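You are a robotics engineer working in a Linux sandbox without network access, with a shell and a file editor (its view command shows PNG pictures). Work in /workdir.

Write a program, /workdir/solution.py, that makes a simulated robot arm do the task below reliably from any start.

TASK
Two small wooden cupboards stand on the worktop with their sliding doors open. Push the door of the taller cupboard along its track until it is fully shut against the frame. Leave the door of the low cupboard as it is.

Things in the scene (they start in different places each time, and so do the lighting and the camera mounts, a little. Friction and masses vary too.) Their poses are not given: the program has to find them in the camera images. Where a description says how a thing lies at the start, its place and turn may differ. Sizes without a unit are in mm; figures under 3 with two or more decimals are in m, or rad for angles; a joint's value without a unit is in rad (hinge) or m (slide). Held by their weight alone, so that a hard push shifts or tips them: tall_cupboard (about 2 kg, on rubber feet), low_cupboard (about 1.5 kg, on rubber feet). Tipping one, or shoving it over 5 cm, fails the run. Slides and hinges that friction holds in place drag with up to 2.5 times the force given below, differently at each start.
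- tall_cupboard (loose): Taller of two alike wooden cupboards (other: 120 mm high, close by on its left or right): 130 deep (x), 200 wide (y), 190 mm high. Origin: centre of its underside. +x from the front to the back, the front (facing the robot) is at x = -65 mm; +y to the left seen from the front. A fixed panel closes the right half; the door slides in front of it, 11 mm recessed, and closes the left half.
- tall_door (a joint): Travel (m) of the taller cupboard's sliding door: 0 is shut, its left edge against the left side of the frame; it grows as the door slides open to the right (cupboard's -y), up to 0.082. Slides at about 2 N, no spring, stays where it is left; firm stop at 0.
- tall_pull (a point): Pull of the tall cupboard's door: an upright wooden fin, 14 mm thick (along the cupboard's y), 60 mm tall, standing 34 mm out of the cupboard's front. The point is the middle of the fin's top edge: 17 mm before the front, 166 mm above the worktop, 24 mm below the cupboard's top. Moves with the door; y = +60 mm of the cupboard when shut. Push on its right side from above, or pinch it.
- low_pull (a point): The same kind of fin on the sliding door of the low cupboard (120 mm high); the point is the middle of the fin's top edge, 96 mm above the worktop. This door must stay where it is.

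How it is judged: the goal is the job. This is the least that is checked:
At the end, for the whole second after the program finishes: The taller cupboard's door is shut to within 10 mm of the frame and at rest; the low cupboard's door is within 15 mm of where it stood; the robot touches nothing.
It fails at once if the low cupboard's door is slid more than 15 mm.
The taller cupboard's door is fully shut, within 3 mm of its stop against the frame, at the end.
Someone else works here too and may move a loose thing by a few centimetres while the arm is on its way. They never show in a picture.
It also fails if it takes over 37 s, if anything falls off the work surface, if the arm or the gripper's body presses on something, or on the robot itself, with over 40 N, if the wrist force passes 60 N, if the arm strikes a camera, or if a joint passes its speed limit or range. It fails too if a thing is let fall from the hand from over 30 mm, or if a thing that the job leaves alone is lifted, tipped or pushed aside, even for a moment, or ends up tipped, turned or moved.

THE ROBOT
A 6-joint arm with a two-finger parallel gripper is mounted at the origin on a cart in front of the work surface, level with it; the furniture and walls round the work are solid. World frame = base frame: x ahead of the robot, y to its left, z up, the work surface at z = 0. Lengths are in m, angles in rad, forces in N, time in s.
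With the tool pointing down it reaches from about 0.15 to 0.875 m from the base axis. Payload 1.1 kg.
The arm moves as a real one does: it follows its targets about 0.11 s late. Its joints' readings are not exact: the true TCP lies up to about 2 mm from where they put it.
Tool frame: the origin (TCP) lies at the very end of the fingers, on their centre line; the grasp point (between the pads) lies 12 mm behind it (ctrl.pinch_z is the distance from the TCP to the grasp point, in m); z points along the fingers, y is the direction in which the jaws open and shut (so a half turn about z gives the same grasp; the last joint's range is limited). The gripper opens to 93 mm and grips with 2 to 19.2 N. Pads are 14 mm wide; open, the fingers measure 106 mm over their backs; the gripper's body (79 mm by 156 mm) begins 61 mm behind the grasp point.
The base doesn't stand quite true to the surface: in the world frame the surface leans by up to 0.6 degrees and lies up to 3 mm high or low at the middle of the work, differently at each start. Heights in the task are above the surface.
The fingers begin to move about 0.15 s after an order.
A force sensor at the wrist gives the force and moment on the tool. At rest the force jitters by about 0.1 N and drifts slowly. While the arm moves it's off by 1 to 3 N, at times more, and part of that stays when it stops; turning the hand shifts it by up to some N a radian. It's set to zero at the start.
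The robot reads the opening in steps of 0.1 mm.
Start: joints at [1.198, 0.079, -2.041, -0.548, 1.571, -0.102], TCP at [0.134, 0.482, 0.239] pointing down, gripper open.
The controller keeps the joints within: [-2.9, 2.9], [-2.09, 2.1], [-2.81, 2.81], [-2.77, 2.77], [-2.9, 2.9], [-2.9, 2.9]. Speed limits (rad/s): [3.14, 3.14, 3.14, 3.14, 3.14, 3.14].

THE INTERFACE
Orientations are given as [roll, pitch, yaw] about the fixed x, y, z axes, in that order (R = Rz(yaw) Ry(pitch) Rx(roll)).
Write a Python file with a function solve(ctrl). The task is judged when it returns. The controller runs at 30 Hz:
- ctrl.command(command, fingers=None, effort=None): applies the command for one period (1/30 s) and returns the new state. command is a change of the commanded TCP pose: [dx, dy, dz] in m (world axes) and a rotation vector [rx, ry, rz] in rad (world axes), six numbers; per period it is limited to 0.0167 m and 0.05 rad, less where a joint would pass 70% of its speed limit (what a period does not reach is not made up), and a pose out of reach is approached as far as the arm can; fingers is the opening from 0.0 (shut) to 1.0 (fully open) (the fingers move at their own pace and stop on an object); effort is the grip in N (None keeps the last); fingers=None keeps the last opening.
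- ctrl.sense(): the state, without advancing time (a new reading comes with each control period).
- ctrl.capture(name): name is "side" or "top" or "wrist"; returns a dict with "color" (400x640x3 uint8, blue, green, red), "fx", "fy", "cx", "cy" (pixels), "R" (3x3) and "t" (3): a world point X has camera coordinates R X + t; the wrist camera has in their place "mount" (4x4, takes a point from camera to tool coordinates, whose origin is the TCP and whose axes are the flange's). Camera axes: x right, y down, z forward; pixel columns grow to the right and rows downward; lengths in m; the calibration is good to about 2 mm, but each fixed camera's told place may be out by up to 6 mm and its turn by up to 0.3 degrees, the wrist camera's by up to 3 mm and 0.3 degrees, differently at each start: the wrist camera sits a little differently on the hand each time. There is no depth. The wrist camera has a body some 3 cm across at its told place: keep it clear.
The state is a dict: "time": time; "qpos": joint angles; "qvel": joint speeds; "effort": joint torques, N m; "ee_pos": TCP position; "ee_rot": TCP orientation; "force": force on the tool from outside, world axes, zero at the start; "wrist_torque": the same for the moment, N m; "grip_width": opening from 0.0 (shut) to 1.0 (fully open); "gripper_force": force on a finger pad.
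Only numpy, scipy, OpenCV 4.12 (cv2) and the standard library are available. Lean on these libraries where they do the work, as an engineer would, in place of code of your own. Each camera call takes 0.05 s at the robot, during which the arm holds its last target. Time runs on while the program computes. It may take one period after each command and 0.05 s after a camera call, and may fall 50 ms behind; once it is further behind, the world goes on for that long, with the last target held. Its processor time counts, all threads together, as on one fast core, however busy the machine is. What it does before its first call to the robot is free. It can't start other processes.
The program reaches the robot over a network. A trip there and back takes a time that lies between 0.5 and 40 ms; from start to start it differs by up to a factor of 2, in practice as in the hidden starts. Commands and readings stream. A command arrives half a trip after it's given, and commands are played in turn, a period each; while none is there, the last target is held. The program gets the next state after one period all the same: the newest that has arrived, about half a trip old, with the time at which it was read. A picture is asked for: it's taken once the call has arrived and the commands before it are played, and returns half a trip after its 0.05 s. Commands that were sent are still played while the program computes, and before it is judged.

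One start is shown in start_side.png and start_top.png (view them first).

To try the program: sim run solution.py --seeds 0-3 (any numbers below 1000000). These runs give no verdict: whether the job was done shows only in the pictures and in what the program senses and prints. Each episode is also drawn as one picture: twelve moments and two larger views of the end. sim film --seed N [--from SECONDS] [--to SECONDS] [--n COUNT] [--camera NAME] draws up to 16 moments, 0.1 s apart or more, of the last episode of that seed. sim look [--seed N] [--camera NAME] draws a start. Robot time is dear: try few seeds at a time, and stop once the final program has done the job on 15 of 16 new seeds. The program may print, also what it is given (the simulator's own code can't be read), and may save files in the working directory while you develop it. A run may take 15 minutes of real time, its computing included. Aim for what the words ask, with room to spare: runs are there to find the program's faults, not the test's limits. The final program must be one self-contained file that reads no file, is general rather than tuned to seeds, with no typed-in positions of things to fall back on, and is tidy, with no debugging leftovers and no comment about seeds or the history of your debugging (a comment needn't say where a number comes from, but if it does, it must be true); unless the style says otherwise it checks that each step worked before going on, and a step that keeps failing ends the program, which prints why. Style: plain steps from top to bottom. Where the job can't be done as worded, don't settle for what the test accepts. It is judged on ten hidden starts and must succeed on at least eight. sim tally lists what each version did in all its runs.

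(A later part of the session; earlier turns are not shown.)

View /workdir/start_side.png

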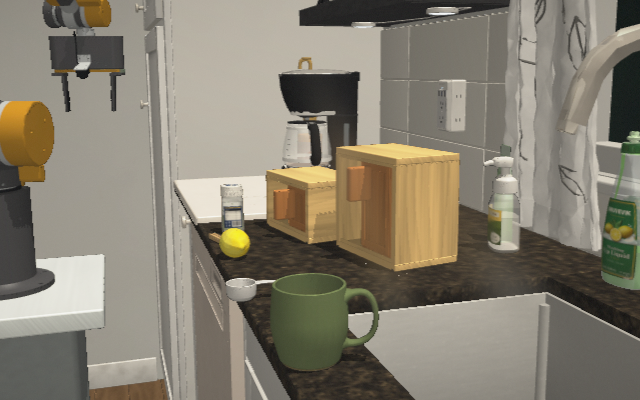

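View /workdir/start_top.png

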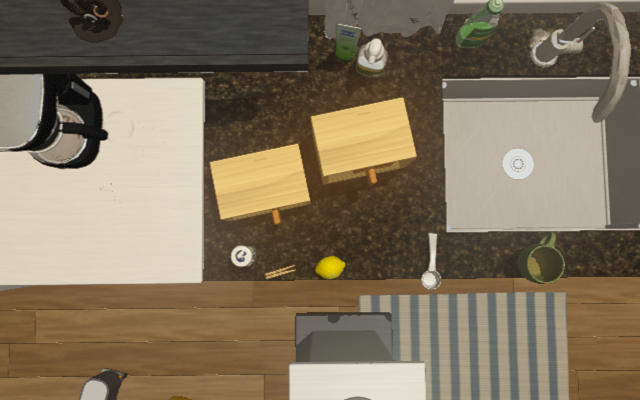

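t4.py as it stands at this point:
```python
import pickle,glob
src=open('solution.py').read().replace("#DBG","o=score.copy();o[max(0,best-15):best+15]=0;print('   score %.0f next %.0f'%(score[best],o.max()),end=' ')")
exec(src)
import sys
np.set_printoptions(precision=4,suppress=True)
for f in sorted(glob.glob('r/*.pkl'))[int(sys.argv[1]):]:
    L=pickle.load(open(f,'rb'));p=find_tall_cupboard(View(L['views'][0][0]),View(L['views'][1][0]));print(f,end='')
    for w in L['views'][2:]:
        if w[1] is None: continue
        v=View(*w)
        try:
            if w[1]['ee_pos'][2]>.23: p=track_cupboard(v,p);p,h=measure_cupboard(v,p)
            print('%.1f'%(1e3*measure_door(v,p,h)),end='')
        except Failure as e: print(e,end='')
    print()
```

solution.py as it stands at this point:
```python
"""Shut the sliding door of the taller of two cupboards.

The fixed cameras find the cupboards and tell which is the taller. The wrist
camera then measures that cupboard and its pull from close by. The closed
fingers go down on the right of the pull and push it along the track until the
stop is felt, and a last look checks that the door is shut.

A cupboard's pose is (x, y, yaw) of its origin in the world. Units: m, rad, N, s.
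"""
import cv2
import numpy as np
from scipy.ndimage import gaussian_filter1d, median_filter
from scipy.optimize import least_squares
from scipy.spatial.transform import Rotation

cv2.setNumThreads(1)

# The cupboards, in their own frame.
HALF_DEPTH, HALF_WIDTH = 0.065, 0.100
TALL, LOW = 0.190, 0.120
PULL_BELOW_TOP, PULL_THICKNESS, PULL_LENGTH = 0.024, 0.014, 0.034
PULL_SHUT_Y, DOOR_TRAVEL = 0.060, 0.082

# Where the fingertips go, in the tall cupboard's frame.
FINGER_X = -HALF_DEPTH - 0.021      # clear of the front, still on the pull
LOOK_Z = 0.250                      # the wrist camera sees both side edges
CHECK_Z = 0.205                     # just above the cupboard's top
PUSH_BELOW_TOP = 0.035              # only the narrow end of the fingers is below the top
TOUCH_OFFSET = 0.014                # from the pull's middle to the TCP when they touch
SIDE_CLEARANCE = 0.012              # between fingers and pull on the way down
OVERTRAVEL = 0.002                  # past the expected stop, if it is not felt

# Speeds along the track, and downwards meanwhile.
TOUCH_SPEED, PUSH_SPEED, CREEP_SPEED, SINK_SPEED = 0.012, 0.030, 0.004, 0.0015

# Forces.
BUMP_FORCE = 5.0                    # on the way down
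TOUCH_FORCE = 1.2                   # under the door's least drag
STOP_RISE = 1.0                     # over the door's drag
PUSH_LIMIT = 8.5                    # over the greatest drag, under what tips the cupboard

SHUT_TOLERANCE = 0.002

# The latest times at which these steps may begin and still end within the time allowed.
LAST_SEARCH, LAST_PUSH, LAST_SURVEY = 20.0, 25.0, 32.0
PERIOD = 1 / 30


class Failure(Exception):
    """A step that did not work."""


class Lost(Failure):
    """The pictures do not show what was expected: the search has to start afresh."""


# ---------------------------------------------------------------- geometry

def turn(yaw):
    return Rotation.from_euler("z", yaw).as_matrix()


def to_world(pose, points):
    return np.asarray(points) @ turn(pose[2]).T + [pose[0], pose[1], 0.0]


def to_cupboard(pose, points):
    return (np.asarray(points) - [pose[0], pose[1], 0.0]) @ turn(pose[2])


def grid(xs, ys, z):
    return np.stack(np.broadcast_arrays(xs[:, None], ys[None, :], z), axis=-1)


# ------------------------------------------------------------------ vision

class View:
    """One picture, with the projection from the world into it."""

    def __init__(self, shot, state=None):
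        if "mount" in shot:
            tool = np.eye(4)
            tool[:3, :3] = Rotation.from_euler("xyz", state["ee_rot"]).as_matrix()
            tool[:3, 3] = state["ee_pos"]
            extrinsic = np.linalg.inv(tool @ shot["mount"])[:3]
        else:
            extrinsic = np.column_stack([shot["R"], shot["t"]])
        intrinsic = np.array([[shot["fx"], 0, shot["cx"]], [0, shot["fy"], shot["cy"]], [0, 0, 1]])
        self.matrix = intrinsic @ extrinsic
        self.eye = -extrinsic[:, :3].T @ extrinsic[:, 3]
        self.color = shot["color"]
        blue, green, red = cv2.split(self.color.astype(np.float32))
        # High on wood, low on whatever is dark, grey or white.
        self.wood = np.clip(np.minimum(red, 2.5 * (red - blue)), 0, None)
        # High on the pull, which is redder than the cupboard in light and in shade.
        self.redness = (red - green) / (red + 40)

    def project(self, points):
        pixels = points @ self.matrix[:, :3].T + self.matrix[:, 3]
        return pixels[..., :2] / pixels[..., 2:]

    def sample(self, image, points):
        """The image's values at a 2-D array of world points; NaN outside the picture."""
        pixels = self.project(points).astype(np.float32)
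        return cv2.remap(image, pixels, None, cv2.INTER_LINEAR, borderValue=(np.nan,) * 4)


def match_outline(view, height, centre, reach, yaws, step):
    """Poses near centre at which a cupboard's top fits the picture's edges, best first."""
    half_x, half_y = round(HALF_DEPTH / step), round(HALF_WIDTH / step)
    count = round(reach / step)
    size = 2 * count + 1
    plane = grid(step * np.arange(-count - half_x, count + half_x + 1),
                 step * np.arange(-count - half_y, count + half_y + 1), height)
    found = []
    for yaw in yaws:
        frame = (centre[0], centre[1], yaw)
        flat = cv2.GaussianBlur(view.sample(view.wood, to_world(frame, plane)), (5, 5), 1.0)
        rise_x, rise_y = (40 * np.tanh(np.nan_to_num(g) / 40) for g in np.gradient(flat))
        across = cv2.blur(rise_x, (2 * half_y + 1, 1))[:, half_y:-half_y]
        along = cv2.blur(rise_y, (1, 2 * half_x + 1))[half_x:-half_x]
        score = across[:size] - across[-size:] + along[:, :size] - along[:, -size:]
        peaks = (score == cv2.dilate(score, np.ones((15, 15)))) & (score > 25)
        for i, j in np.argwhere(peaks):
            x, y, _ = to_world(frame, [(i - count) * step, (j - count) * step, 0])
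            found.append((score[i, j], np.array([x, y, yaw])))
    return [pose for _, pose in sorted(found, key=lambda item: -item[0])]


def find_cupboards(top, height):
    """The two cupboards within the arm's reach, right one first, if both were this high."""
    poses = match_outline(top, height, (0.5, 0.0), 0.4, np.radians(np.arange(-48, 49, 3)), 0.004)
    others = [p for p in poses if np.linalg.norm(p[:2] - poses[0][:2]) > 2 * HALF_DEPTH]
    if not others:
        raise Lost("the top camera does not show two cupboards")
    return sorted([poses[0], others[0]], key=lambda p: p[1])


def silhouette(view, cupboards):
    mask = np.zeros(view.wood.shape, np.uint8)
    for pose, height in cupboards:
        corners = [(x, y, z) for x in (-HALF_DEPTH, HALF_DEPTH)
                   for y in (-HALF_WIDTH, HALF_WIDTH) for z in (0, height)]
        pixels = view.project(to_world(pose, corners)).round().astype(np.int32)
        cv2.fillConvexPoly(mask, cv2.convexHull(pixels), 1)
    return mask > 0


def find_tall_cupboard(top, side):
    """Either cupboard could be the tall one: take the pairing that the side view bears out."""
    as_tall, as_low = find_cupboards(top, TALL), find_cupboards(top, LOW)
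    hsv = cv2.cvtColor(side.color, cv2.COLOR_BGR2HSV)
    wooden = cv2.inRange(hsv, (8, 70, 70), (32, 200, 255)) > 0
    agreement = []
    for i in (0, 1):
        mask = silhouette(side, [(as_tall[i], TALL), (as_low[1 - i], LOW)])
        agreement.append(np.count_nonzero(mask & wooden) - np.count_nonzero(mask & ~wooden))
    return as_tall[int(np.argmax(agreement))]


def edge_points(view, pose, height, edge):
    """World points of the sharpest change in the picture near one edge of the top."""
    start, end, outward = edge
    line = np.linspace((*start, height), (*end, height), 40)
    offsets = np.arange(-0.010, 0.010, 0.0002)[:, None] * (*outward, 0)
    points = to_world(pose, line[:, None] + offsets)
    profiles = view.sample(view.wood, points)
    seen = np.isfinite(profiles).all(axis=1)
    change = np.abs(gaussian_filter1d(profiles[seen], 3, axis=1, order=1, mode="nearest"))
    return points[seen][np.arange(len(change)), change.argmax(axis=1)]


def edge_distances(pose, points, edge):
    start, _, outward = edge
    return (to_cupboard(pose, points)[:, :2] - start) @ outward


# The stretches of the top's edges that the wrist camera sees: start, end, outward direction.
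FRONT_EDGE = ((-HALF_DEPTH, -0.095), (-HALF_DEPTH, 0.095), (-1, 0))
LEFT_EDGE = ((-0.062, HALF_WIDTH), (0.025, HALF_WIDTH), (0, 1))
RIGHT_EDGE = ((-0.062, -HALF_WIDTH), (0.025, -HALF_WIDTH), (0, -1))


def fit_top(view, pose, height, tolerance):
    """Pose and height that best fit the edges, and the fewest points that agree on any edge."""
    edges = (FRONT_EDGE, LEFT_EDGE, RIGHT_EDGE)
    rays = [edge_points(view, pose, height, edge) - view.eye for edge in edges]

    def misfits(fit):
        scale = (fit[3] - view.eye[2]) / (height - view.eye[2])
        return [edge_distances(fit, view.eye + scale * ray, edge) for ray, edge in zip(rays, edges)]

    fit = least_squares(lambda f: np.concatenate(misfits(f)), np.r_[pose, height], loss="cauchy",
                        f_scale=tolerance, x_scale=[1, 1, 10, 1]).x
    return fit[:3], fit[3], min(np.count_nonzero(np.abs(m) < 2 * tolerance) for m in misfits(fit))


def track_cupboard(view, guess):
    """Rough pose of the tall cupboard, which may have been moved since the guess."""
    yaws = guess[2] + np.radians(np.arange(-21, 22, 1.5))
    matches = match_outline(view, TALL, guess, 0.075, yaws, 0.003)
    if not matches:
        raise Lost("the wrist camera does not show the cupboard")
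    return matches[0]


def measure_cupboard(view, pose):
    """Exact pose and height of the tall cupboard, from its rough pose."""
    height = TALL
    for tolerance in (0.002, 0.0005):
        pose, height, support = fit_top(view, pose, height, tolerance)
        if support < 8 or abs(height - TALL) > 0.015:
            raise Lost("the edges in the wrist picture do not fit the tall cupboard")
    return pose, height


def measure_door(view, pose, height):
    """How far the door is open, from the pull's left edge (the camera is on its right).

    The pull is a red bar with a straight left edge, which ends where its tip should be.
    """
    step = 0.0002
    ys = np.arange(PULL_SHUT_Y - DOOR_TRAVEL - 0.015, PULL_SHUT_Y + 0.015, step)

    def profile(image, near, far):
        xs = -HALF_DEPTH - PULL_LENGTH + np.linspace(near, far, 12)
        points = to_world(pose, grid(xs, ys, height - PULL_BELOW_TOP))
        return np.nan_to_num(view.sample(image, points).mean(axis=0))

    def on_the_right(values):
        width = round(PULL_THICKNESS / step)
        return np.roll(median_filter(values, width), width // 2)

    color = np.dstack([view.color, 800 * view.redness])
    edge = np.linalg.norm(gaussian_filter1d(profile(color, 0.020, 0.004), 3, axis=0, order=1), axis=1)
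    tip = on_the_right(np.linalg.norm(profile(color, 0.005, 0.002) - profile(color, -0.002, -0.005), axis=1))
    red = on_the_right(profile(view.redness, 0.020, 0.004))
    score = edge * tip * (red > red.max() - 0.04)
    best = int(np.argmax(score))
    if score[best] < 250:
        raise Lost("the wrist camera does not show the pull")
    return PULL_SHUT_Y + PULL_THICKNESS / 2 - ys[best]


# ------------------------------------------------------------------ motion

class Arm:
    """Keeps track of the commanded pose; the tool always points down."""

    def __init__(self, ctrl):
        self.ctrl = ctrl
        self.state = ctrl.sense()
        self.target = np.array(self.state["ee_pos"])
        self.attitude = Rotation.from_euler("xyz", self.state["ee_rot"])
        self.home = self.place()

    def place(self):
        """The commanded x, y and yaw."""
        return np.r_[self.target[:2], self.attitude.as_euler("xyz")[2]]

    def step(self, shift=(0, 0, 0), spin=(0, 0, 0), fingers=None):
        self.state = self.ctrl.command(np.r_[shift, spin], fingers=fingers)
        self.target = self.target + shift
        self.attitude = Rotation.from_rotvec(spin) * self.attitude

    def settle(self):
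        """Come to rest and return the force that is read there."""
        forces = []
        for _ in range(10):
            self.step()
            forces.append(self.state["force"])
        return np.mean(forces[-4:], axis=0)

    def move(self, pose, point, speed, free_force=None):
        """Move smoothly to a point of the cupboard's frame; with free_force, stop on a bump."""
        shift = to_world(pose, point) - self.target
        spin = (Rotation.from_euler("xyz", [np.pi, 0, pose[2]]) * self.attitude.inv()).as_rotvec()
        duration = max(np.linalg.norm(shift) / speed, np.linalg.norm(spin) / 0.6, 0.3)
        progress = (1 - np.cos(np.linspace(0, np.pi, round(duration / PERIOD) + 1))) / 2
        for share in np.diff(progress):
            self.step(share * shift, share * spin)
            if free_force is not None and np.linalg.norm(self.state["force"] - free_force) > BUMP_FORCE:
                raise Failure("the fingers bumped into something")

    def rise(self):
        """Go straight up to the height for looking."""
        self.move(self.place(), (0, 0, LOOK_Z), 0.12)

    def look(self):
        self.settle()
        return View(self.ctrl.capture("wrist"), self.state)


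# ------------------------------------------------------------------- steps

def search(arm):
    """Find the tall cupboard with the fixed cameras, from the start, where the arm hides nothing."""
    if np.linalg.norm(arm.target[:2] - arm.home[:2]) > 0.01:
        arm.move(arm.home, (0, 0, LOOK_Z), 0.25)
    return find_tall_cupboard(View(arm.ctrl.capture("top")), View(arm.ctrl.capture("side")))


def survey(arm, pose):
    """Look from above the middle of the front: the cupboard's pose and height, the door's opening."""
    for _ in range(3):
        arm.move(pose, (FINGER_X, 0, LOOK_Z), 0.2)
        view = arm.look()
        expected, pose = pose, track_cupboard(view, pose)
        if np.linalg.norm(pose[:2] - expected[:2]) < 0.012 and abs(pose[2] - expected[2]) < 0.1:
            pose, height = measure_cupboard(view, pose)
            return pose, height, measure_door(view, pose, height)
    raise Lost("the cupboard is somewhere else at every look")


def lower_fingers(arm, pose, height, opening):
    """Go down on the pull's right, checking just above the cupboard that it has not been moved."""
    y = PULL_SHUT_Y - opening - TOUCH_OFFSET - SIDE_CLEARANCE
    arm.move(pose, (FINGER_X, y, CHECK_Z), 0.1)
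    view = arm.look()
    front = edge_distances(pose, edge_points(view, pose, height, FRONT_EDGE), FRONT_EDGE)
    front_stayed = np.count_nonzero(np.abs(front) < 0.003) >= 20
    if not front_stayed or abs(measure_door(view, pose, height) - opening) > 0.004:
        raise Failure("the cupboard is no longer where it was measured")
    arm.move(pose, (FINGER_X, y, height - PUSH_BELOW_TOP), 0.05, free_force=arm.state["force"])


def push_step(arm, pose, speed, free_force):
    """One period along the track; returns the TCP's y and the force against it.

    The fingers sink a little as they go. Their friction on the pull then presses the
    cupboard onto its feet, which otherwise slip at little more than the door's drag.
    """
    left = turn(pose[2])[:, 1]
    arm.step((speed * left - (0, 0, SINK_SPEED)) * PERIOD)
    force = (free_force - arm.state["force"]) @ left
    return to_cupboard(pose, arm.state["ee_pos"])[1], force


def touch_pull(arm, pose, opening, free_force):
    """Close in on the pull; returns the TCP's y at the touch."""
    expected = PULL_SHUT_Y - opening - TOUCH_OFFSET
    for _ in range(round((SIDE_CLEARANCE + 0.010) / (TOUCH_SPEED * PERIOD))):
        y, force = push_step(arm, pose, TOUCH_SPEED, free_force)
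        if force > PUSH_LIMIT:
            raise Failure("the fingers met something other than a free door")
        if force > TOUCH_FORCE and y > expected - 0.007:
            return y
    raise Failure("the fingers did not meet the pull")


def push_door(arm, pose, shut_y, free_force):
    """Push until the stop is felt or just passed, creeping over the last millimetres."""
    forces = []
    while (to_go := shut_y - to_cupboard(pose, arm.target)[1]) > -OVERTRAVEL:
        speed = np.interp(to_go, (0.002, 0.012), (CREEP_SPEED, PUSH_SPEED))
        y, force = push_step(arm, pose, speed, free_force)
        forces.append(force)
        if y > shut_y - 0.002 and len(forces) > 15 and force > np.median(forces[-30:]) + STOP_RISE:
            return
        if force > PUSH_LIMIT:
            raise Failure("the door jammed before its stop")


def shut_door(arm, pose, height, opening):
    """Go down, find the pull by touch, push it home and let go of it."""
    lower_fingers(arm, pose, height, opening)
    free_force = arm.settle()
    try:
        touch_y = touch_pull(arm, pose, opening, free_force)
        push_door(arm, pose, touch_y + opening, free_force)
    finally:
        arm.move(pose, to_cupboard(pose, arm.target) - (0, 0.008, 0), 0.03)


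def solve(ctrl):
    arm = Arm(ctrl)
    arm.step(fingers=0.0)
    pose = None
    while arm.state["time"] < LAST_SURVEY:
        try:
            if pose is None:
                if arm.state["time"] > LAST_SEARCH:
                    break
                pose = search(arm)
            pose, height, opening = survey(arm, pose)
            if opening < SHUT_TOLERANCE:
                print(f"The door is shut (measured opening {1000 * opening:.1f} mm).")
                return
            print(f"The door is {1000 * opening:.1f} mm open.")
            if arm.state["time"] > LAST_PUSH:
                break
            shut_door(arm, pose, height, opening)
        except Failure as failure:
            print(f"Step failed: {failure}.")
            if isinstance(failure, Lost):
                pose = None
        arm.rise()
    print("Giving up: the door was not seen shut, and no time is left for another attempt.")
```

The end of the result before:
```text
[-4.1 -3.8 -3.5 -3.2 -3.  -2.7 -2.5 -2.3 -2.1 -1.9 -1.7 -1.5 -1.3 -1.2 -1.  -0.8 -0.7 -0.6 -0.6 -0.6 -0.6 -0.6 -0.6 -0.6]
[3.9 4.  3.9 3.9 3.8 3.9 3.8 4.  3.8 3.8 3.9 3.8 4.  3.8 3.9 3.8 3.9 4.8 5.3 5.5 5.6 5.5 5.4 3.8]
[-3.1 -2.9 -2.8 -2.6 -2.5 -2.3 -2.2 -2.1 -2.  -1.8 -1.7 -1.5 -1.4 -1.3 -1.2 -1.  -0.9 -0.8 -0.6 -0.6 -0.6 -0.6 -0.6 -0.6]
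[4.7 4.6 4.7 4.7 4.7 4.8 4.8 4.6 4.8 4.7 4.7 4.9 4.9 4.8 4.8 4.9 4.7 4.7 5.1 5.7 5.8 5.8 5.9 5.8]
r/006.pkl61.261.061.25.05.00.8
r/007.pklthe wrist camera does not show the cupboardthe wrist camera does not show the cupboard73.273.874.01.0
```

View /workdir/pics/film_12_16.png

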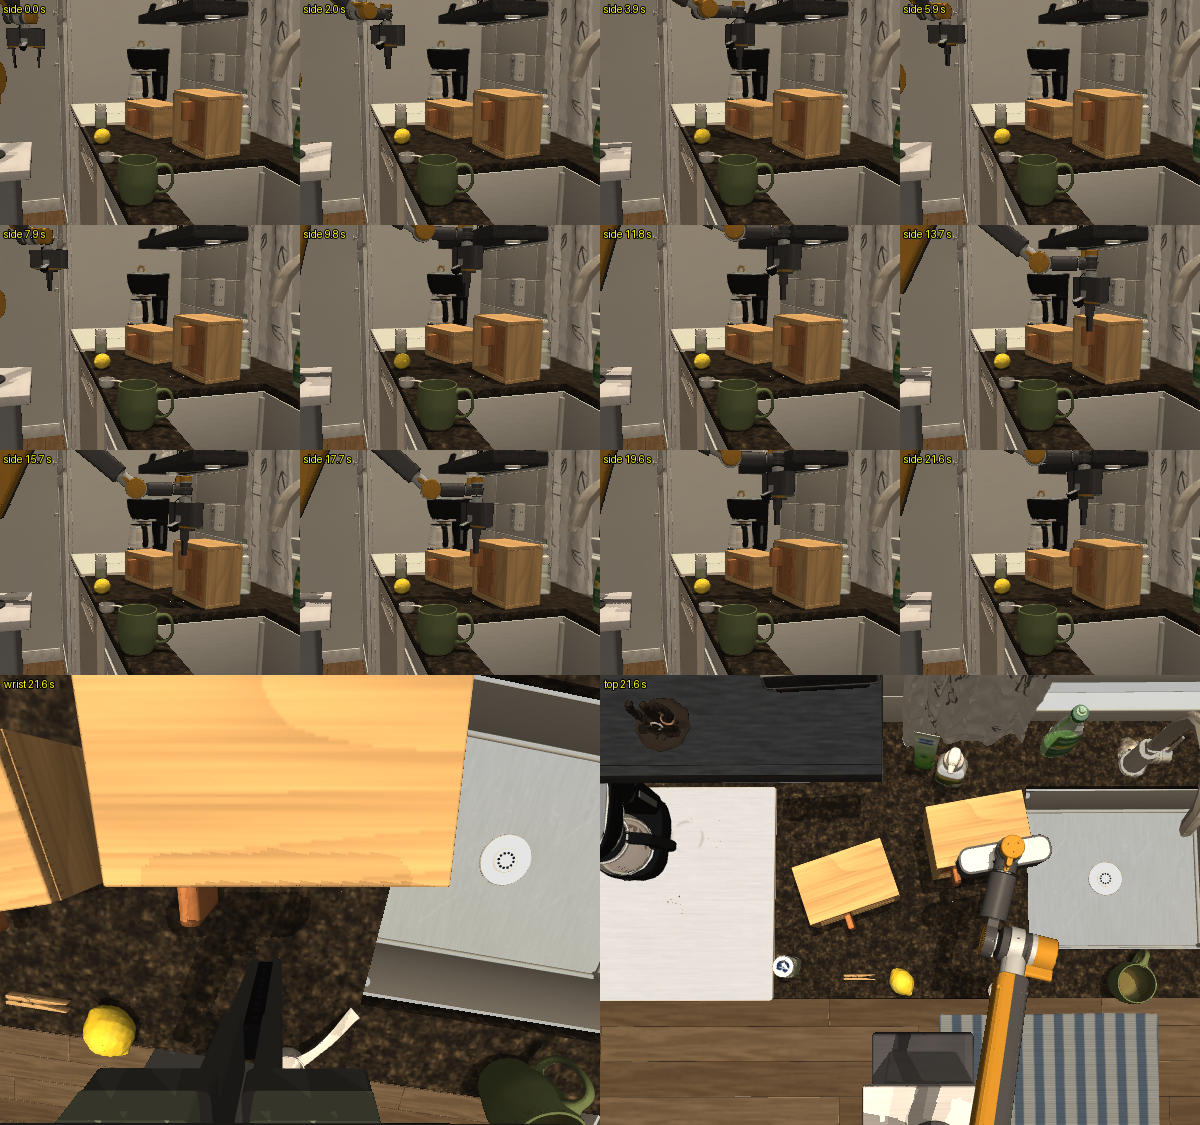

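```bash
cd /workdir; python3 - <<'E'
s=open('solution.py').read()
s=s.replace('''            if opening < SHUT_TOLERANCE:
                print(f"The door is shut (measured opening {1000 * opening:.1f} mm).")
                return
            print(f"The door is {1000 * opening:.1f} mm open.")
''','''            print(f"Tall cupboard at x, y, yaw = {pose.round(4)}; door {1000 * opening:.1f} mm open.")
            if opening < SHUT_TOLERANCE:
                print("The door is shut.")
                return
''').replace('''+ STOP_RISE:
            return''','''+ STOP_RISE:
            print(f"Felt the stop at {force:.1f} N.")
            return''').replace("SHUT_TOLERANCE = 0.002\n","SHUT_TOLERANCE = 0.002              # a measured opening under this counts as shut\n")
s=s.replace("PUSH_LIMIT = 8.5                    # over the greatest drag, under what tips the cupboard","PUSH_LIMIT = 8.5                    # well over the door's greatest drag")
open('solution.py','w').write(s)
E
sed -n '1,60p;255,400p' solution.py; sim run solution.py --seeds 100-107
```

```text
"""Shut the sliding door of the taller of two cupboards.

The fixed cameras find the cupboards and tell which is the taller. The wrist
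camera then measures that cupboard and its pull from close by. The closed
fingers go down on the right of the pull and push it along the track until the
stop is felt, and a last look checks that the door is shut.

A cupboard's pose is (x, y, yaw) of its origin in the world. Units: m, rad, N, s.
"""
import cv2
import numpy as np
from scipy.ndimage import gaussian_filter1d, median_filter
from scipy.optimize import least_squares
from scipy.spatial.transform import Rotation

cv2.setNumThreads(1)

# The cupboards, in their own frame.
HALF_DEPTH, HALF_WIDTH = 0.065, 0.100
TALL, LOW = 0.190, 0.120
PULL_BELOW_TOP, PULL_THICKNESS, PULL_LENGTH = 0.024, 0.014, 0.034
PULL_SHUT_Y, DOOR_TRAVEL = 0.060, 0.082

# Where the fingertips go, in the tall cupboard's frame.
FINGER_X = -HALF_DEPTH - 0.021      # clear of the front, still on the pull
LOOK_Z = 0.250                      # the wrist camera sees both side edges
CHECK_Z = 0.205                     # just above the cupboard's top
PUSH_BELOW_TOP = 0.035              # only the narrow end of the fingers is below the top
TOUCH_OFFSET = 0.014                # from the pull's middle to the TCP when they touch
SIDE_CLEARANCE = 0.012              # between fingers and pull on the way down
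OVERTRAVEL = 0.002                  # past the expected stop, if it is not felt

# Speeds along the track, and downwards meanwhile.
TOUCH_SPEED, PUSH_SPEED, CREEP_SPEED, SINK_SPEED = 0.012, 0.030, 0.004, 0.0015

# Forces.
BUMP_FORCE = 5.0                    # on the way down
TOUCH_FORCE = 1.2                   # under the door's least drag
STOP_RISE = 1.0                     # over the door's drag
PUSH_LIMIT = 8.5                    # well over the door's greatest drag

SHUT_TOLERANCE = 0.002              # a measured opening under this counts as shut

# The latest times at which these steps may begin and still end within the time allowed.
LAST_SEARCH, LAST_PUSH, LAST_SURVEY = 20.0, 25.0, 32.0
PERIOD = 1 / 30


class Failure(Exception):
    """A step that did not work."""


class Lost(Failure):
    """The pictures do not show what was expected: the search has to start afresh."""


# ---------------------------------------------------------------- geometry

def turn(yaw):
    return Rotation.from_euler("z", yaw).as_matrix()
        self.home = self.place()

    def place(self):
        """The commanded x, y and yaw."""
        return np.r_[self.target[:2], self.attitude.as_euler("xyz")[2]]

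    def step(self, shift=(0, 0, 0), spin=(0, 0, 0), fingers=None):
        self.state = self.ctrl.command(np.r_[shift, spin], fingers=fingers)
        self.target = self.target + shift
        self.attitude = Rotation.from_rotvec(spin) * self.attitude

    def settle(self):
        """Come to rest and return the force that is read there."""
        forces = []
        for _ in range(10):
            self.step()
            forces.append(self.state["force"])
        return np.mean(forces[-4:], axis=0)

    def move(self, pose, point, speed, free_force=None):
        """Move smoothly to a point of the cupboard's frame; with free_force, stop on a bump."""
        shift = to_world(pose, point) - self.target
        spin = (Rotation.from_euler("xyz", [np.pi, 0, pose[2]]) * self.attitude.inv()).as_rotvec()
        duration = max(np.linalg.norm(shift) / speed, np.linalg.norm(spin) / 0.6, 0.3)
        progress = (1 - np.cos(np.linspace(0, np.pi, round(duration / PERIOD) + 1))) / 2
        for share in np.diff(progress):
            self.step(share * shift, share * spin)
            if free_force is not None and np.linalg.norm(self.state["force"] - free_force) > BUMP_FORCE:
                raise Failure("the fingers bumped into something")

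    def rise(self):
        """Go straight up to the height for looking."""
        self.move(self.place(), (0, 0, LOOK_Z), 0.12)

    def look(self):
        self.settle()
        return View(self.ctrl.capture("wrist"), self.state)


# ------------------------------------------------------------------- steps

def search(arm):
    """Find the tall cupboard with the fixed cameras, from the start, where the arm hides nothing."""
    if np.linalg.norm(arm.target[:2] - arm.home[:2]) > 0.01:
        arm.move(arm.home, (0, 0, LOOK_Z), 0.25)
    return find_tall_cupboard(View(arm.ctrl.capture("top")), View(arm.ctrl.capture("side")))


def survey(arm, pose):
    """Look from above the middle of the front: the cupboard's pose and height, the door's opening."""
    for _ in range(3):
        arm.move(pose, (FINGER_X, 0, LOOK_Z), 0.2)
        view = arm.look()
        expected, pose = pose, track_cupboard(view, pose)
        if np.linalg.norm(pose[:2] - expected[:2]) < 0.012 and abs(pose[2] - expected[2]) < 0.1:
            pose, height = measure_cupboard(view, pose)
            return pose, height, measure_door(view, pose, height)
    raise Lost("the cupboard is somewhere else at every look")


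def lower_fingers(arm, pose, height, opening):
    """Go down on the pull's right, checking just above the cupboard that it has not been moved."""
    y = PULL_SHUT_Y - opening - TOUCH_OFFSET - SIDE_CLEARANCE
    arm.move(pose, (FINGER_X, y, CHECK_Z), 0.1)
    view = arm.look()
    front = edge_distances(pose, edge_points(view, pose, height, FRONT_EDGE), FRONT_EDGE)
    front_stayed = np.count_nonzero(np.abs(front) < 0.003) >= 20
    if not front_stayed or abs(measure_door(view, pose, height) - opening) > 0.004:
        raise Failure("the cupboard is no longer where it was measured")
    arm.move(pose, (FINGER_X, y, height - PUSH_BELOW_TOP), 0.05, free_force=arm.state["force"])


def push_step(arm, pose, speed, free_force):
    """One period along the track; returns the TCP's y and the force against it.

    The fingers sink a little as they go. Their friction on the pull then presses the
    cupboard onto its feet, which otherwise slip at little more than the door's drag.
    """
    left = turn(pose[2])[:, 1]
    arm.step((speed * left - (0, 0, SINK_SPEED)) * PERIOD)
    force = (free_force - arm.state["force"]) @ left
    return to_cupboard(pose, arm.state["ee_pos"])[1], force


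def touch_pull(arm, pose, opening, free_force):
    """Close in on the pull; returns the TCP's y at the touch."""
    expected = PULL_SHUT_Y - opening - TOUCH_OFFSET
    for _ in range(round((SIDE_CLEARANCE + 0.010) / (TOUCH_SPEED * PERIOD))):
        y, force = push_step(arm, pose, TOUCH_SPEED, free_force)
        if force > PUSH_LIMIT:
            raise Failure("the fingers met something other than a free door")
        if force > TOUCH_FORCE and y > expected - 0.007:
            return y
    raise Failure("the fingers did not meet the pull")


def push_door(arm, pose, shut_y, free_force):
    """Push until the stop is felt or just passed, creeping over the last millimetres."""
    forces = []
    while (to_go := shut_y - to_cupboard(pose, arm.target)[1]) > -OVERTRAVEL:
        speed = np.interp(to_go, (0.002, 0.012), (CREEP_SPEED, PUSH_SPEED))
        y, force = push_step(arm, pose, speed, free_force)
        forces.append(force)
        if y > shut_y - 0.002 and len(forces) > 15 and force > np.median(forces[-30:]) + STOP_RISE:
            print(f"Felt the stop at {force:.1f} N.")
            return
        if force > PUSH_LIMIT:
            raise Failure("the door jammed before its stop")


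def shut_door(arm, pose, height, opening):
    """Go down, find the pull by touch, push it home and let go of it."""
    lower_fingers(arm, pose, height, opening)
    free_force = arm.settle()
    try:
        touch_y = touch_pull(arm, pose, opening, free_force)
        push_door(arm, pose, touch_y + opening, free_force)
    finally:
        arm.move(pose, to_cupboard(pose, arm.target) - (0, 0.008, 0), 0.03)


def solve(ctrl):
    arm = Arm(ctrl)
    arm.step(fingers=0.0)
    pose = None
    while arm.state["time"] < LAST_SURVEY:
        try:
            if pose is None:
                if arm.state["time"] > LAST_SEARCH:
                    break
                pose = search(arm)
            pose, height, opening = survey(arm, pose)
            print(f"Tall cupboard at x, y, yaw = {pose.round(4)}; door {1000 * opening:.1f} mm open.")
            if opening < SHUT_TOLERANCE:
                print("The door is shut.")
                return
            if arm.state["time"] > LAST_PUSH:
                break
            shut_door(arm, pose, height, opening)
        except Failure as failure:
            print(f"Step failed: {failure}.")
            if isinstance(failure, Lost):
                pose = None
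        arm.rise()
    print("Giving up: the door was not seen shut, and no time is left for another attempt.")
seed 100: ran (12.05 s, 0.18 s of it while the program computed)
  peaks (forces smoothed over 0.04 s; joint_speed as a share of its limit): {'wrist_N': 6.84, 'joint_speed': 0.21}
  printed:
    Tall cupboard at x, y, yaw = [ 0.5808  0.206  -0.0575]; door 52.2 mm open.
    Felt the stop at 3.4 N.
    Tall cupboard at x, y, yaw = [ 0.5807  0.206  -0.0575]; door 0.6 mm open.
    The door is shut.
seed 101: ran (12.55 s, 0.17 s of it while the program computed)
  peaks (forces smoothed over 0.04 s; joint_speed as a share of its limit): {'wrist_N': 7.94, 'joint_speed': 0.27}
  printed:
    Tall cupboard at x, y, yaw = [ 0.5274  0.0016 -0.1371]; door 53.2 mm open.
    Felt the stop at 4.7 N.
    Tall cupboard at x, y, yaw = [ 0.5275  0.0015 -0.1376]; door 1.0 mm open.
    The door is shut.
seed 102: ran (12.12 s, 0.16 s of it while the program computed)
  peaks (forces smoothed over 0.04 s; joint_speed as a share of its limit): {'wrist_N': 9.9, 'joint_speed': 0.23}
  printed:
    Tall cupboard at x, y, yaw = [0.5155 0.1789 0.0345]; door 53.8 mm open.
    Felt the stop at 6.2 N.
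    Tall cupboard at x, y, yaw = [0.5156 0.1789 0.0342]; door 0.6 mm open.
    The door is shut.
seed 103: ran (14.57 s, 0.18 s of it while the program computed)
  peaks (forces smoothed over 0.04 s; joint_speed as a share of its limit): {'wrist_N': 8.31, 'joint_speed': 0.23}
  printed:
    Tall cupboard at x, y, yaw = [ 0.7083 -0.0693  0.0463]; door 60.8 mm open.
    Tall cupboard at x, y, yaw = [ 0.7084 -0.0693  0.0478]; door 1.0 mm open.
    The door is shut.
seed 104: ran (12.62 s, 0.18 s of it while the program computed)
  peaks (forces smoothed over 0.04 s; joint_speed as a share of its limit): {'wrist_N': 8.77, 'joint_speed': 0.21}
  printed:
    Tall cupboard at x, y, yaw = [0.5718 0.2341 0.1126]; door 74.0 mm open.
    Felt the stop at 5.2 N.
    Tall cupboard at x, y, yaw = [0.5718 0.2341 0.1126]; door 0.4 mm open.
    The door is shut.
seed 105: ran (12.47 s, 0.17 s of it while the program computed)
  peaks (forces smoothed over 0.04 s; joint_speed as a share of its limit): {'wrist_N': 10.03, 'joint_speed': 0.22}
  printed:
    Tall cupboard at x, y, yaw = [0.5586 0.1936 0.1187]; door 55.2 mm open.
    Felt the stop at 5.6 N.
    Tall cupboard at x, y, yaw = [0.5587 0.1937 0.1182]; door 0.6 mm open.
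    The door is shut.
seed 106: ran (28.59 s, 0.52 s of it while the program computed)
  peaks (forces smoothed over 0.04 s; joint_speed as a share of its limit): {'wrist_N': 5.53, 'joint_speed': 0.32}
  printed:
    Tall cupboard at x, y, yaw = [ 0.6474 -0.094   0.1006]; door 47.8 mm open.
    Felt the stop at 3.7 N.
    Step failed: the wrist camera does not show the pull.
    Step failed: the wrist camera does not show the pull.
    Step failed: the wrist camera does not show the pull.
    Giving up: the door was not seen shut, and no time is left for another attempt.
seed 107: ran (12.87 s, 0.15 s of it while the program computed)
  peaks (forces smoothed over 0.04 s; joint_speed as a share of its limit): {'wrist_N': 8.01, 'joint_speed': 0.21}
  printed:
    Tall cupboard at x, y, yaw = [0.58   0.2143 0.0247]; door 74.0 mm open.
    Felt the stop at 4.6 N.
    Tall cupboard at x, y, yaw = [0.5801 0.2143 0.0239]; door 0.8 mm open.
    The door is shut.
seed 100 drawn, picture: /workdir/pics/film_20_100.png
seed 101 drawn, picture: /workdir/pics/film_20_101.png
seed 102 drawn, picture: /workdir/pics/film_20_102.png
seed 103 drawn, picture: /workdir/pics/film_20_103.png
seed 104 drawn, picture: /workdir/pics/film_20_104.png
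seed 105 drawn, picture: /workdir/pics/film_20_105.png
seed 106 drawn, picture: /workdir/pics/film_20_106.png
seed 107 drawn, picture: /workdir/pics/film_20_107.png
8 run
```

```bash
cd /workdir; cat solution.py dbg_tail.py | sed 's/LAST_SEARCH, LAST_PUSH, LAST_SURVEY = 20.0/LAST_SEARCH, LAST_PUSH, LAST_SURVEY = 5.0/' > dbg.py; sim run dbg.py --seeds 106 | tail -8; sim run dbg.py --seeds 103 | tail -6;  python3 - <<'E'
import pickle
from solution import *
np.set_printoptions(precision=1,suppress=True,linewidth=200)
rows=[]
for n in(8,9):
    L=pickle.load(open(f'r/{n:03d}.pkl','rb'));S=np.array(L['steps'])
    k,i,a=[m for m in L['marks'] if m[0]=='push_door'][-1];pose,sy,f0=a
    y=(to_cupboard(pose,S[i:,4:7])[:,1]-sy)*1e3;F=(f0-S[i:,7:])@turn(pose[2])[:,1]
    j=np.argmax(y);print(y[j-30:j+4]);print(F[j-30:j+4])
    v=View(*L['views'][-1])
    rows.append(np.hstack([cv2.resize(x[100:300,120:440],None,fx=2.5,fy=2.5) for x in (v.color,np.dstack([(v.redness*800).clip(0,255).astype('u1')]*3))]))
cv2.imwrite('m.png',np.vstack(rows))
E
```

View /workdir/m.png

```text
      touch_pull 6.6 -0.0015995940326582864
    Felt the stop at 3.7 N.
      measure_cupboard 11.9 (array([ 0.6474, -0.094 ,  0.0998]), np.float64(0.18786616763687533))
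    Step failed: the wrist camera does not show the pull.
    Giving up: the door was not seen shut, and no time is left for another attempt.
    r/008.pkl
seed 106 drawn, picture: /workdir/pics/film_21_106.png
1 run
      measure_door 13.2 0.0010000000000006393
    Tall cupboard at x, y, yaw = [ 0.7084 -0.0693  0.0478]; door 1.0 mm open.
    The door is shut.
    r/009.pkl
seed 103 drawn, picture: /workdir/pics/film_22_103.png
1 run
[-7.5 -6.9 -6.3 -5.8 -5.3 -4.9 -4.5 -4.1 -3.8 -3.5 -3.2 -3.  -2.7 -2.5 -2.3 -2.1 -2.  -1.8 -1.7 -1.6 -1.4 -1.3 -1.2 -1.1 -1.  -0.9 -0.9 -0.9 -0.9 -0.9 -0.9 -0.9 -0.9 -1. ]
[2.5 2.4 2.5 2.4 2.3 2.3 2.5 2.5 2.6 2.4 2.6 2.5 2.4 2.4 2.5 2.5 2.5 2.4 2.5 2.4 2.5 2.6 2.6 2.6 2.7 3.1 3.4 3.7 4.  4.3 4.3 4.4 3.4 2. ]
[-3.9 -3.8 -3.6 -3.5 -3.3 -3.2 -3.1 -3.  -2.8 -2.7 -2.6 -2.4 -2.3 -2.2 -2.  -1.9 -1.8 -1.6 -1.5 -1.4 -1.2 -1.1 -1.  -0.8 -0.7 -0.6 -0.4 -0.4 -0.4 -0.4 -0.3 -0.4 -0.4 -0.4]
[4.9 4.9 4.9 4.8 4.7 4.8 4.9 4.9 4.8 4.7 4.8 4.7 4.9 4.8 4.8 4.9 5.  4.8 4.9 4.9 4.9 4.9 4.9 4.7 4.8 5.  4.9 5.5 5.6 5.8 5.9 5.9 6.  5.2]
```

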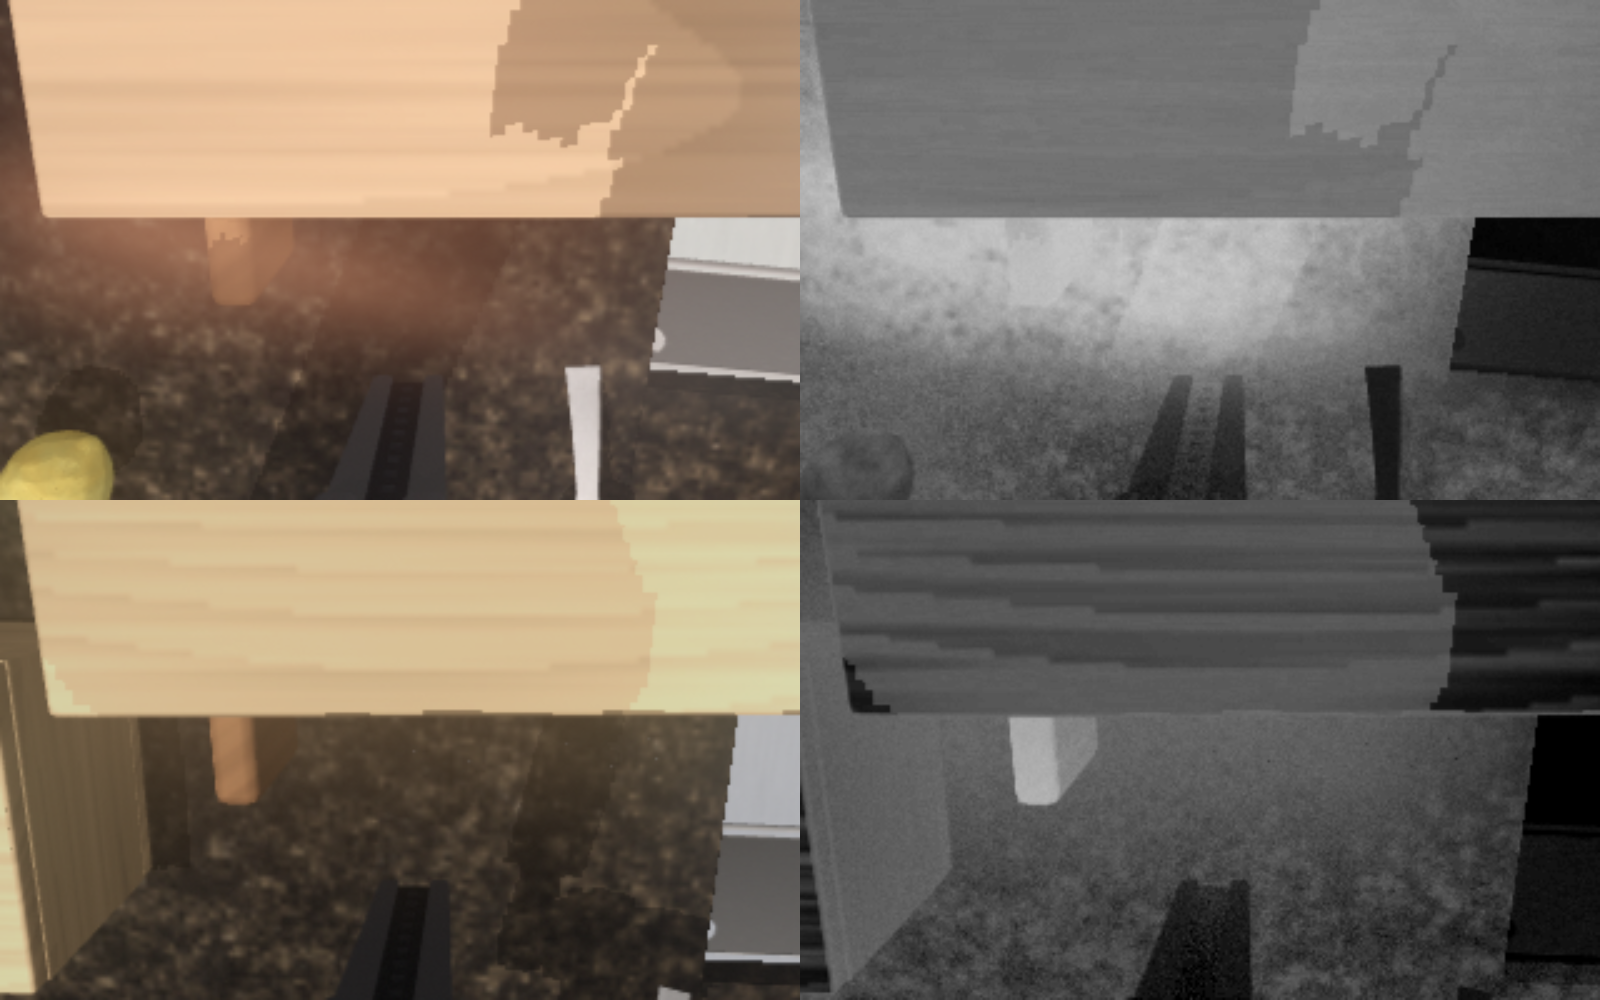

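```bash
cd /workdir; sed -i 's/replace("#DBG",\(.*\))$/replace("    if score[best]","    "+\1+"\\n    if score[best]")/' t4.py; python3 t4.py 6; cat > t5.py <<'E'
import pickle
src=open('solution.py').read().replace("    if score[best]","    globals().update(D=(edge,tip,red,score))\n    if score[best]")
exec(src)
L=pickle.load(open('r/008.pkl','rb'));p=find_tall_cupboard(View(L['views'][0][0]),View(L['views'][1][0]))
v=View(*L['views'][-1]);p,h=measure_cupboard(v,track_cupboard(v,p))
try: measure_door(v,p,h)
except Lost: pass
e,t,r,s=D;i=np.argmax(e[450:])+450;print(i,e[i],t[i],r[i],r.max(),s[i],np.sort(e)[::-20][:8])
E
python3 t5.py
```

```text
r/006.pkl   score 2371 next 236 61.2   score 1751 next 210 61.0   score 2279 next 130 61.2   score 1504 next 144 5.0   score 2095 next 133 5.0   score 1549 next 87 0.8
r/007.pklthe wrist camera does not show the cupboardthe wrist camera does not show the cupboard   score 1111 next 192 73.2   score 1627 next 296 73.8   score 1505 next 86 74.0   score 2197 next 264 1.0
r/008.pkl   score 1026 next 91 47.8   score 810 next 203 48.6   score 170 next 43 the wrist camera does not show the pull
r/009.pkl   score 733 next 115 60.8   score 797 next 58 61.2   score 1967 next 40 1.0
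514 2.7233975 62.256317 0.23556162 0.24059874 169.54869 [2.7233975  1.2413386  1.0534437  0.9217693  0.80959356 0.635731
 0.55073225 0.512781  ]
```

```bash
cd /workdir; sed -i 's/score = edge \* tip \* (red > red.max() - 0.04)/score = edge * tip * np.interp(red.max() - red, (0.02, 0.07), (1, 0))/; s/score\[best\] < 250/score[best] < 50/; s/^OVERTRAVEL = 0.002                  # past/OVERTRAVEL = 0.0035                 # commanded past/' solution.py; python3 t4.py 0; sim run solution.py --seeds 200-207
```

```text
r/000.pkl   score 1589 next 524 61.4   score 1866 next 422 61.8   score 1832 next 440 0.6
r/001.pkl   score 4476 next 335 67.2   score 4101 next 222 67.2   score 3589 next 219 0.6
r/002.pkl   score 1589 next 524 61.4   score 1866 next 422 61.8   score 1745 next 442 0.4
r/003.pkl   score 2836 next 267 46.6   score 2606 next 154 46.6   score 3210 next 240 0.4
r/004.pkl   score 1569 next 56 68.4   score 1385 next 98 68.8   score 3052 next 528 0.6
r/005.pkl   score 1184 next 94 49.6   score 1226 next 160 50.0   score 1384 next 97 0.4
r/006.pkl   score 2371 next 236 61.2   score 1751 next 210 61.0   score 2279 next 130 61.2   score 1504 next 144 5.0   score 2095 next 133 5.0   score 1549 next 87 0.8
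r/007.pklthe wrist camera does not show the cupboardthe wrist camera does not show the cupboard   score 1111 next 192 73.2   score 1627 next 296 73.8   score 1505 next 86 74.0   score 2197 next 264 1.0
r/008.pkl   score 1026 next 91 47.8   score 810 next 203 48.6   score 170 next 43 1.2
r/009.pkl   score 733 next 115 60.8   score 797 next 58 61.2   score 1967 next 40 1.0
seed 200: ran (12.22 s, 0.17 s of it while the program computed)
  peaks (forces smoothed over 0.04 s; joint_speed as a share of its limit): {'wrist_N': 8.19, 'joint_speed': 0.19}
  printed:
    Tall cupboard at x, y, yaw = [ 0.5807  0.1985 -0.1818]; door 58.4 mm open.
    Felt the stop at 4.6 N.
    Tall cupboard at x, y, yaw = [ 0.5807  0.1984 -0.1833]; door 0.8 mm open.
    The door is shut.
seed 201: ran (14.12 s, 0.16 s of it while the program computed)
  peaks (forces smoothed over 0.04 s; joint_speed as a share of its limit): {'wrist_N': 10.17, 'joint_speed': 0.21}
  printed:
    Tall cupboard at x, y, yaw = [0.6676 0.1525 0.09  ]; door 78.6 mm open.
    Felt the stop at 6.2 N.
    Tall cupboard at x, y, yaw = [0.6675 0.1525 0.0893]; door 1.0 mm open.
    The door is shut.
seed 202: ran (13.1 s, 0.17 s of it while the program computed)
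  peaks (forces smoothed over 0.04 s; joint_speed as a share of its limit): {'wrist_N': 8.7, 'joint_speed': 0.21}
  printed:
    Tall cupboard at x, y, yaw = [ 0.5319  0.144  -0.2059]; door 77.2 mm open.
    Felt the stop at 5.2 N.
    Tall cupboard at x, y, yaw = [ 0.5319  0.144  -0.2052]; door 0.6 mm open.
    The door is shut.
seed 203: ran (13.24 s, 0.18 s of it while the program computed)
  peaks (forces smoothed over 0.04 s; joint_speed as a share of its limit): {'wrist_N': 8.18, 'joint_speed': 0.23}
  printed:
    Tall cupboard at x, y, yaw = [ 0.5568  0.1379 -0.0119]; door 76.0 mm open.
    Felt the stop at 4.4 N.
    Tall cupboard at x, y, yaw = [ 0.5568  0.138  -0.0123]; door 1.0 mm open.
    The door is shut.
seed 204: ran (13.97 s, 0.17 s of it while the program computed)
  peaks (forces smoothed over 0.04 s; joint_speed as a share of its limit): {'wrist_N': 10.88, 'joint_speed': 0.2}
  printed:
    Tall cupboard at x, y, yaw = [ 0.6106  0.1609 -0.3169]; door 72.0 mm open.
    Felt the stop at 6.6 N.
    Tall cupboard at x, y, yaw = [ 0.6107  0.1608 -0.3174]; door 0.6 mm open.
    The door is shut.
seed 205: ran (13.27 s, 0.17 s of it while the program computed)
  peaks (forces smoothed over 0.04 s; joint_speed as a share of its limit): {'wrist_N': 9.21, 'joint_speed': 0.19}
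  printed:
    Tall cupboard at x, y, yaw = [ 0.589   0.1711 -0.2502]; door 79.0 mm open.
    Felt the stop at 5.0 N.
    Tall cupboard at x, y, yaw = [ 0.589   0.1711 -0.2502]; door 0.6 mm open.
    The door is shut.
seed 206: ran (13.37 s, 0.19 s of it while the program computed)
  peaks (forces smoothed over 0.04 s; joint_speed as a share of its limit): {'wrist_N': 8.94, 'joint_speed': 0.22}
  printed:
    Tall cupboard at x, y, yaw = [0.621  0.156  0.2558]; door 75.8 mm open.
    Felt the stop at 5.6 N.
    Tall cupboard at x, y, yaw = [0.6211 0.156  0.2548]; door 1.0 mm open.
    The door is shut.
seed 207: ran (13.16 s, 0.17 s of it while the program computed)
  peaks (forces smoothed over 0.04 s; joint_speed as a share of its limit): {'wrist_N': 7.71, 'joint_speed': 0.22}
  printed:
    Tall cupboard at x, y, yaw = [ 0.5344  0.1132 -0.2681]; door 80.2 mm open.
    Felt the stop at 3.5 N.
    Tall cupboard at x, y, yaw = [ 0.5344  0.1131 -0.2683]; door 0.6 mm open.
    The door is shut.
seed 200 drawn, picture: /workdir/pics/film_30_200.png
seed 201 drawn, picture: /workdir/pics/film_30_201.png
seed 202 drawn, picture: /workdir/pics/film_30_202.png
seed 203 drawn, picture: /workdir/pics/film_30_203.png
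seed 204 drawn, picture: /workdir/pics/film_30_204.png
seed 205 drawn, picture: /workdir/pics/film_30_205.png
seed 206 drawn, picture: /workdir/pics/film_30_206.png
seed 207 drawn, picture: /workdir/pics/film_30_207.png
8 run
```

```bash
cd /workdir; sim run solution.py --seeds 208-215 | grep -v drawn; sim tally
```

View /workdir/pics/film_30_201.png

```text
seed 208: ran (12.23 s, 0.17 s of it while the program computed)
  peaks (forces smoothed over 0.04 s; joint_speed as a share of its limit): {'wrist_N': 9.77, 'joint_speed': 0.21}
  printed:
    Tall cupboard at x, y, yaw = [ 0.5618  0.1253 -0.2587]; door 50.6 mm open.
    Felt the stop at 5.5 N.
    Tall cupboard at x, y, yaw = [ 0.5618  0.1253 -0.2588]; door 0.8 mm open.
    The door is shut.
seed 209: ran (13.09 s, 0.16 s of it while the program computed)
  peaks (forces smoothed over 0.04 s; joint_speed as a share of its limit): {'wrist_N': 7.9, 'joint_speed': 0.24}
  printed:
    Tall cupboard at x, y, yaw = [ 0.6304 -0.0414 -0.3499]; door 57.4 mm open.
    Felt the stop at 4.8 N.
    Tall cupboard at x, y, yaw = [ 0.6303 -0.0413 -0.3491]; door 0.6 mm open.
    The door is shut.
seed 210: ran (14.04 s, 0.16 s of it while the program computed)
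  peaks (forces smoothed over 0.04 s; joint_speed as a share of its limit): {'wrist_N': 8.13, 'joint_speed': 0.23}
  printed:
    Tall cupboard at x, y, yaw = [ 0.6811 -0.0376  0.0374]; door 67.2 mm open.
    Felt the stop at 5.3 N.
    Tall cupboard at x, y, yaw = [ 0.6811 -0.0376  0.0362]; door 1.0 mm open.
    The door is shut.
seed 211: ran (12.99 s, 0.17 s of it while the program computed)
  peaks (forces smoothed over 0.04 s; joint_speed as a share of its limit): {'wrist_N': 10.39, 'joint_speed': 0.18}
  printed:
    Tall cupboard at x, y, yaw = [ 0.6027  0.168  -0.3834]; door 67.4 mm open.
    Felt the stop at 5.4 N.
    Tall cupboard at x, y, yaw = [ 0.6027  0.168  -0.3832]; door 0.4 mm open.
    The door is shut.
seed 212: ran (14.07 s, 0.18 s of it while the program computed)
  peaks (forces smoothed over 0.04 s; joint_speed as a share of its limit): {'wrist_N': 5.04, 'joint_speed': 0.24}
  printed:
    Tall cupboard at x, y, yaw = [ 0.6646 -0.0743  0.3178]; door 71.6 mm open.
    Felt the stop at 3.6 N.
    Tall cupboard at x, y, yaw = [ 0.6647 -0.0743  0.3184]; door 0.8 mm open.
    The door is shut.
seed 213: ran (12.67 s, 0.17 s of it while the program computed)
  peaks (forces smoothed over 0.04 s; joint_speed as a share of its limit): {'wrist_N': 8.92, 'joint_speed': 0.23}
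  printed:
    Tall cupboard at x, y, yaw = [ 0.6702 -0.0085 -0.1974]; door 47.4 mm open.
    Felt the stop at 6.1 N.
    Tall cupboard at x, y, yaw = [ 0.6702 -0.0085 -0.1959]; door 1.0 mm open.
    The door is shut.
seed 214: ran (12.94 s, 0.14 s of it while the program computed)
  peaks (forces smoothed over 0.04 s; joint_speed as a share of its limit): {'wrist_N': 8.6, 'joint_speed': 0.25}
  printed:
    Tall cupboard at x, y, yaw = [0.5276 0.112  0.2859]; door 69.8 mm open.
    Felt the stop at 4.8 N.
    Tall cupboard at x, y, yaw = [0.5276 0.112  0.2856]; door 1.0 mm open.
    The door is shut.
seed 215: ran (12.64 s, 0.16 s of it while the program computed)
  peaks (forces smoothed over 0.04 s; joint_speed as a share of its limit): {'wrist_N': 6.71, 'joint_speed': 0.22}
  printed:
    Tall cupboard at x, y, yaw = [0.6266 0.146  0.1674]; door 57.0 mm open.
    Felt the stop at 4.0 N.
    Tall cupboard at x, y, yaw = [0.6265 0.146  0.1675]; door 0.4 mm open.
    The door is shut.
8 run
version 1, probe.py: 1 runs, on seeds 1; peak wrist force 0 N, highest fall 0 mm, largest shift of a thing to be left alone 0 mm
version 2, probe.py: 3 runs, on seeds 11,15,20; peak wrist force 1 N, highest fall 0 mm, largest shift of a thing to be left alone 0 mm
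version 3, dbg.py: 2 runs, on seeds 11,20; peak wrist force 8 N, highest fall 0 mm, largest shift of a thing to be left alone 6 mm
version 4, dbg.py: 4 runs, on seeds 1-3,20; peak wrist force 11 N, highest fall 0 mm, largest shift of a thing to be left alone 0 mm
version 5, dbg.py: 1 runs, on seeds 9; peak wrist force 8 N, highest fall 0 mm, largest shift of a thing to be left alone 0 mm
version 6, dbg.py: 1 runs, on seeds 16; peak wrist force 9 N, highest fall 0 mm, largest shift of a thing to be left alone 0 mm
version 7, solution.py: 8 runs, on seeds 100-107; peak wrist force 10 N, highest fall 0 mm, largest shift of a thing to be left alone 0 mm
version 8, dbg.py: 2 runs, on seeds 103,106; peak wrist force 8 N, highest fall 0 mm, largest shift of a thing to be left alone 0 mm
version 9, solution.py as it stands: 16 runs, on seeds 200-215; peak wrist force 11 N, highest fall 0 mm, largest shift of a thing to be left alone 0 mm
```

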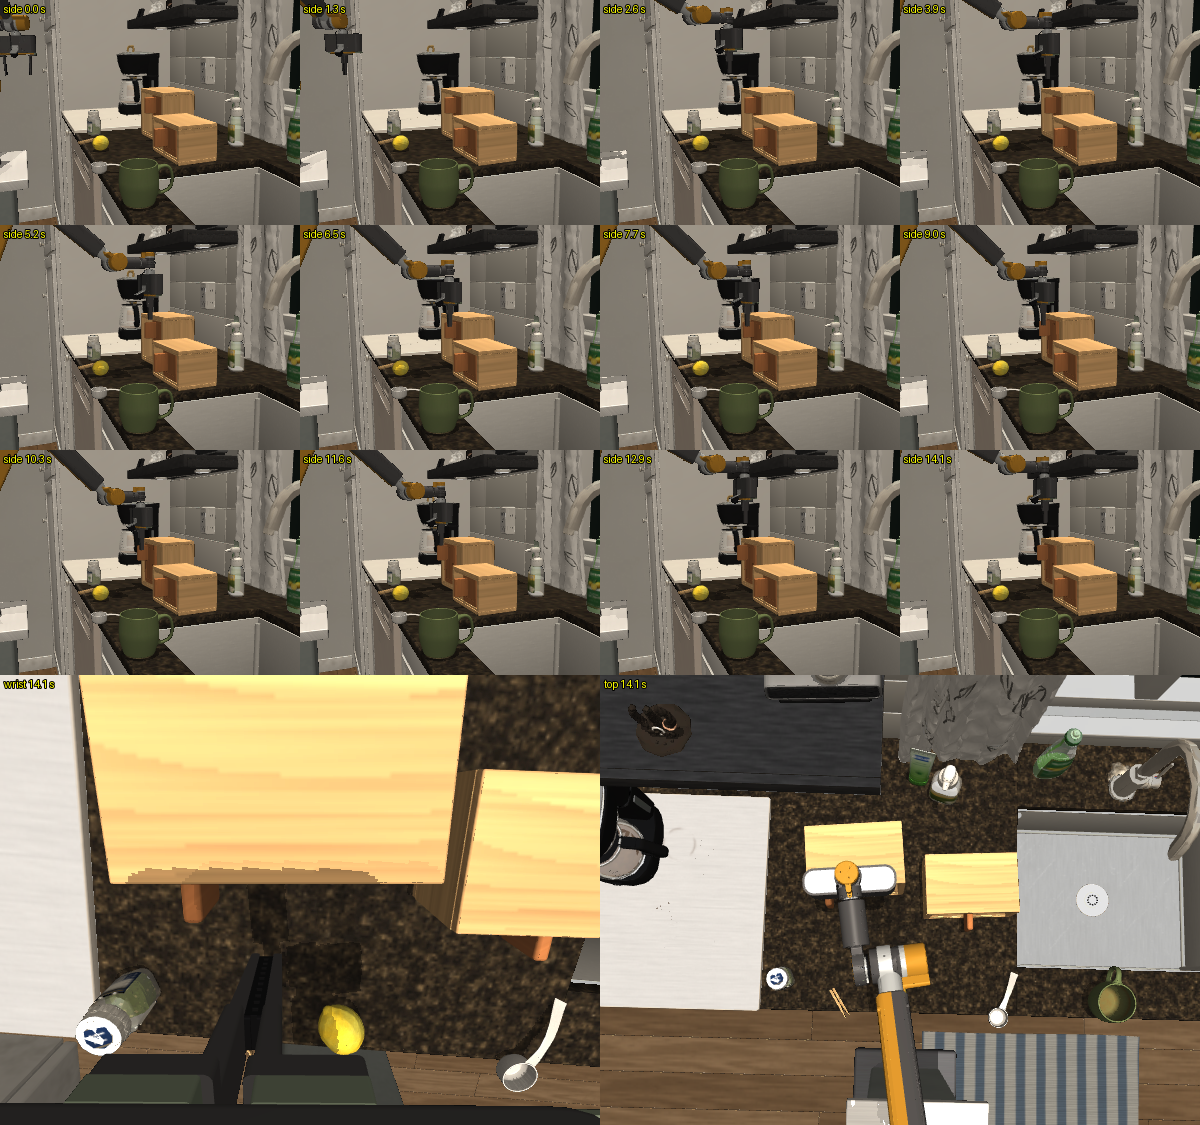

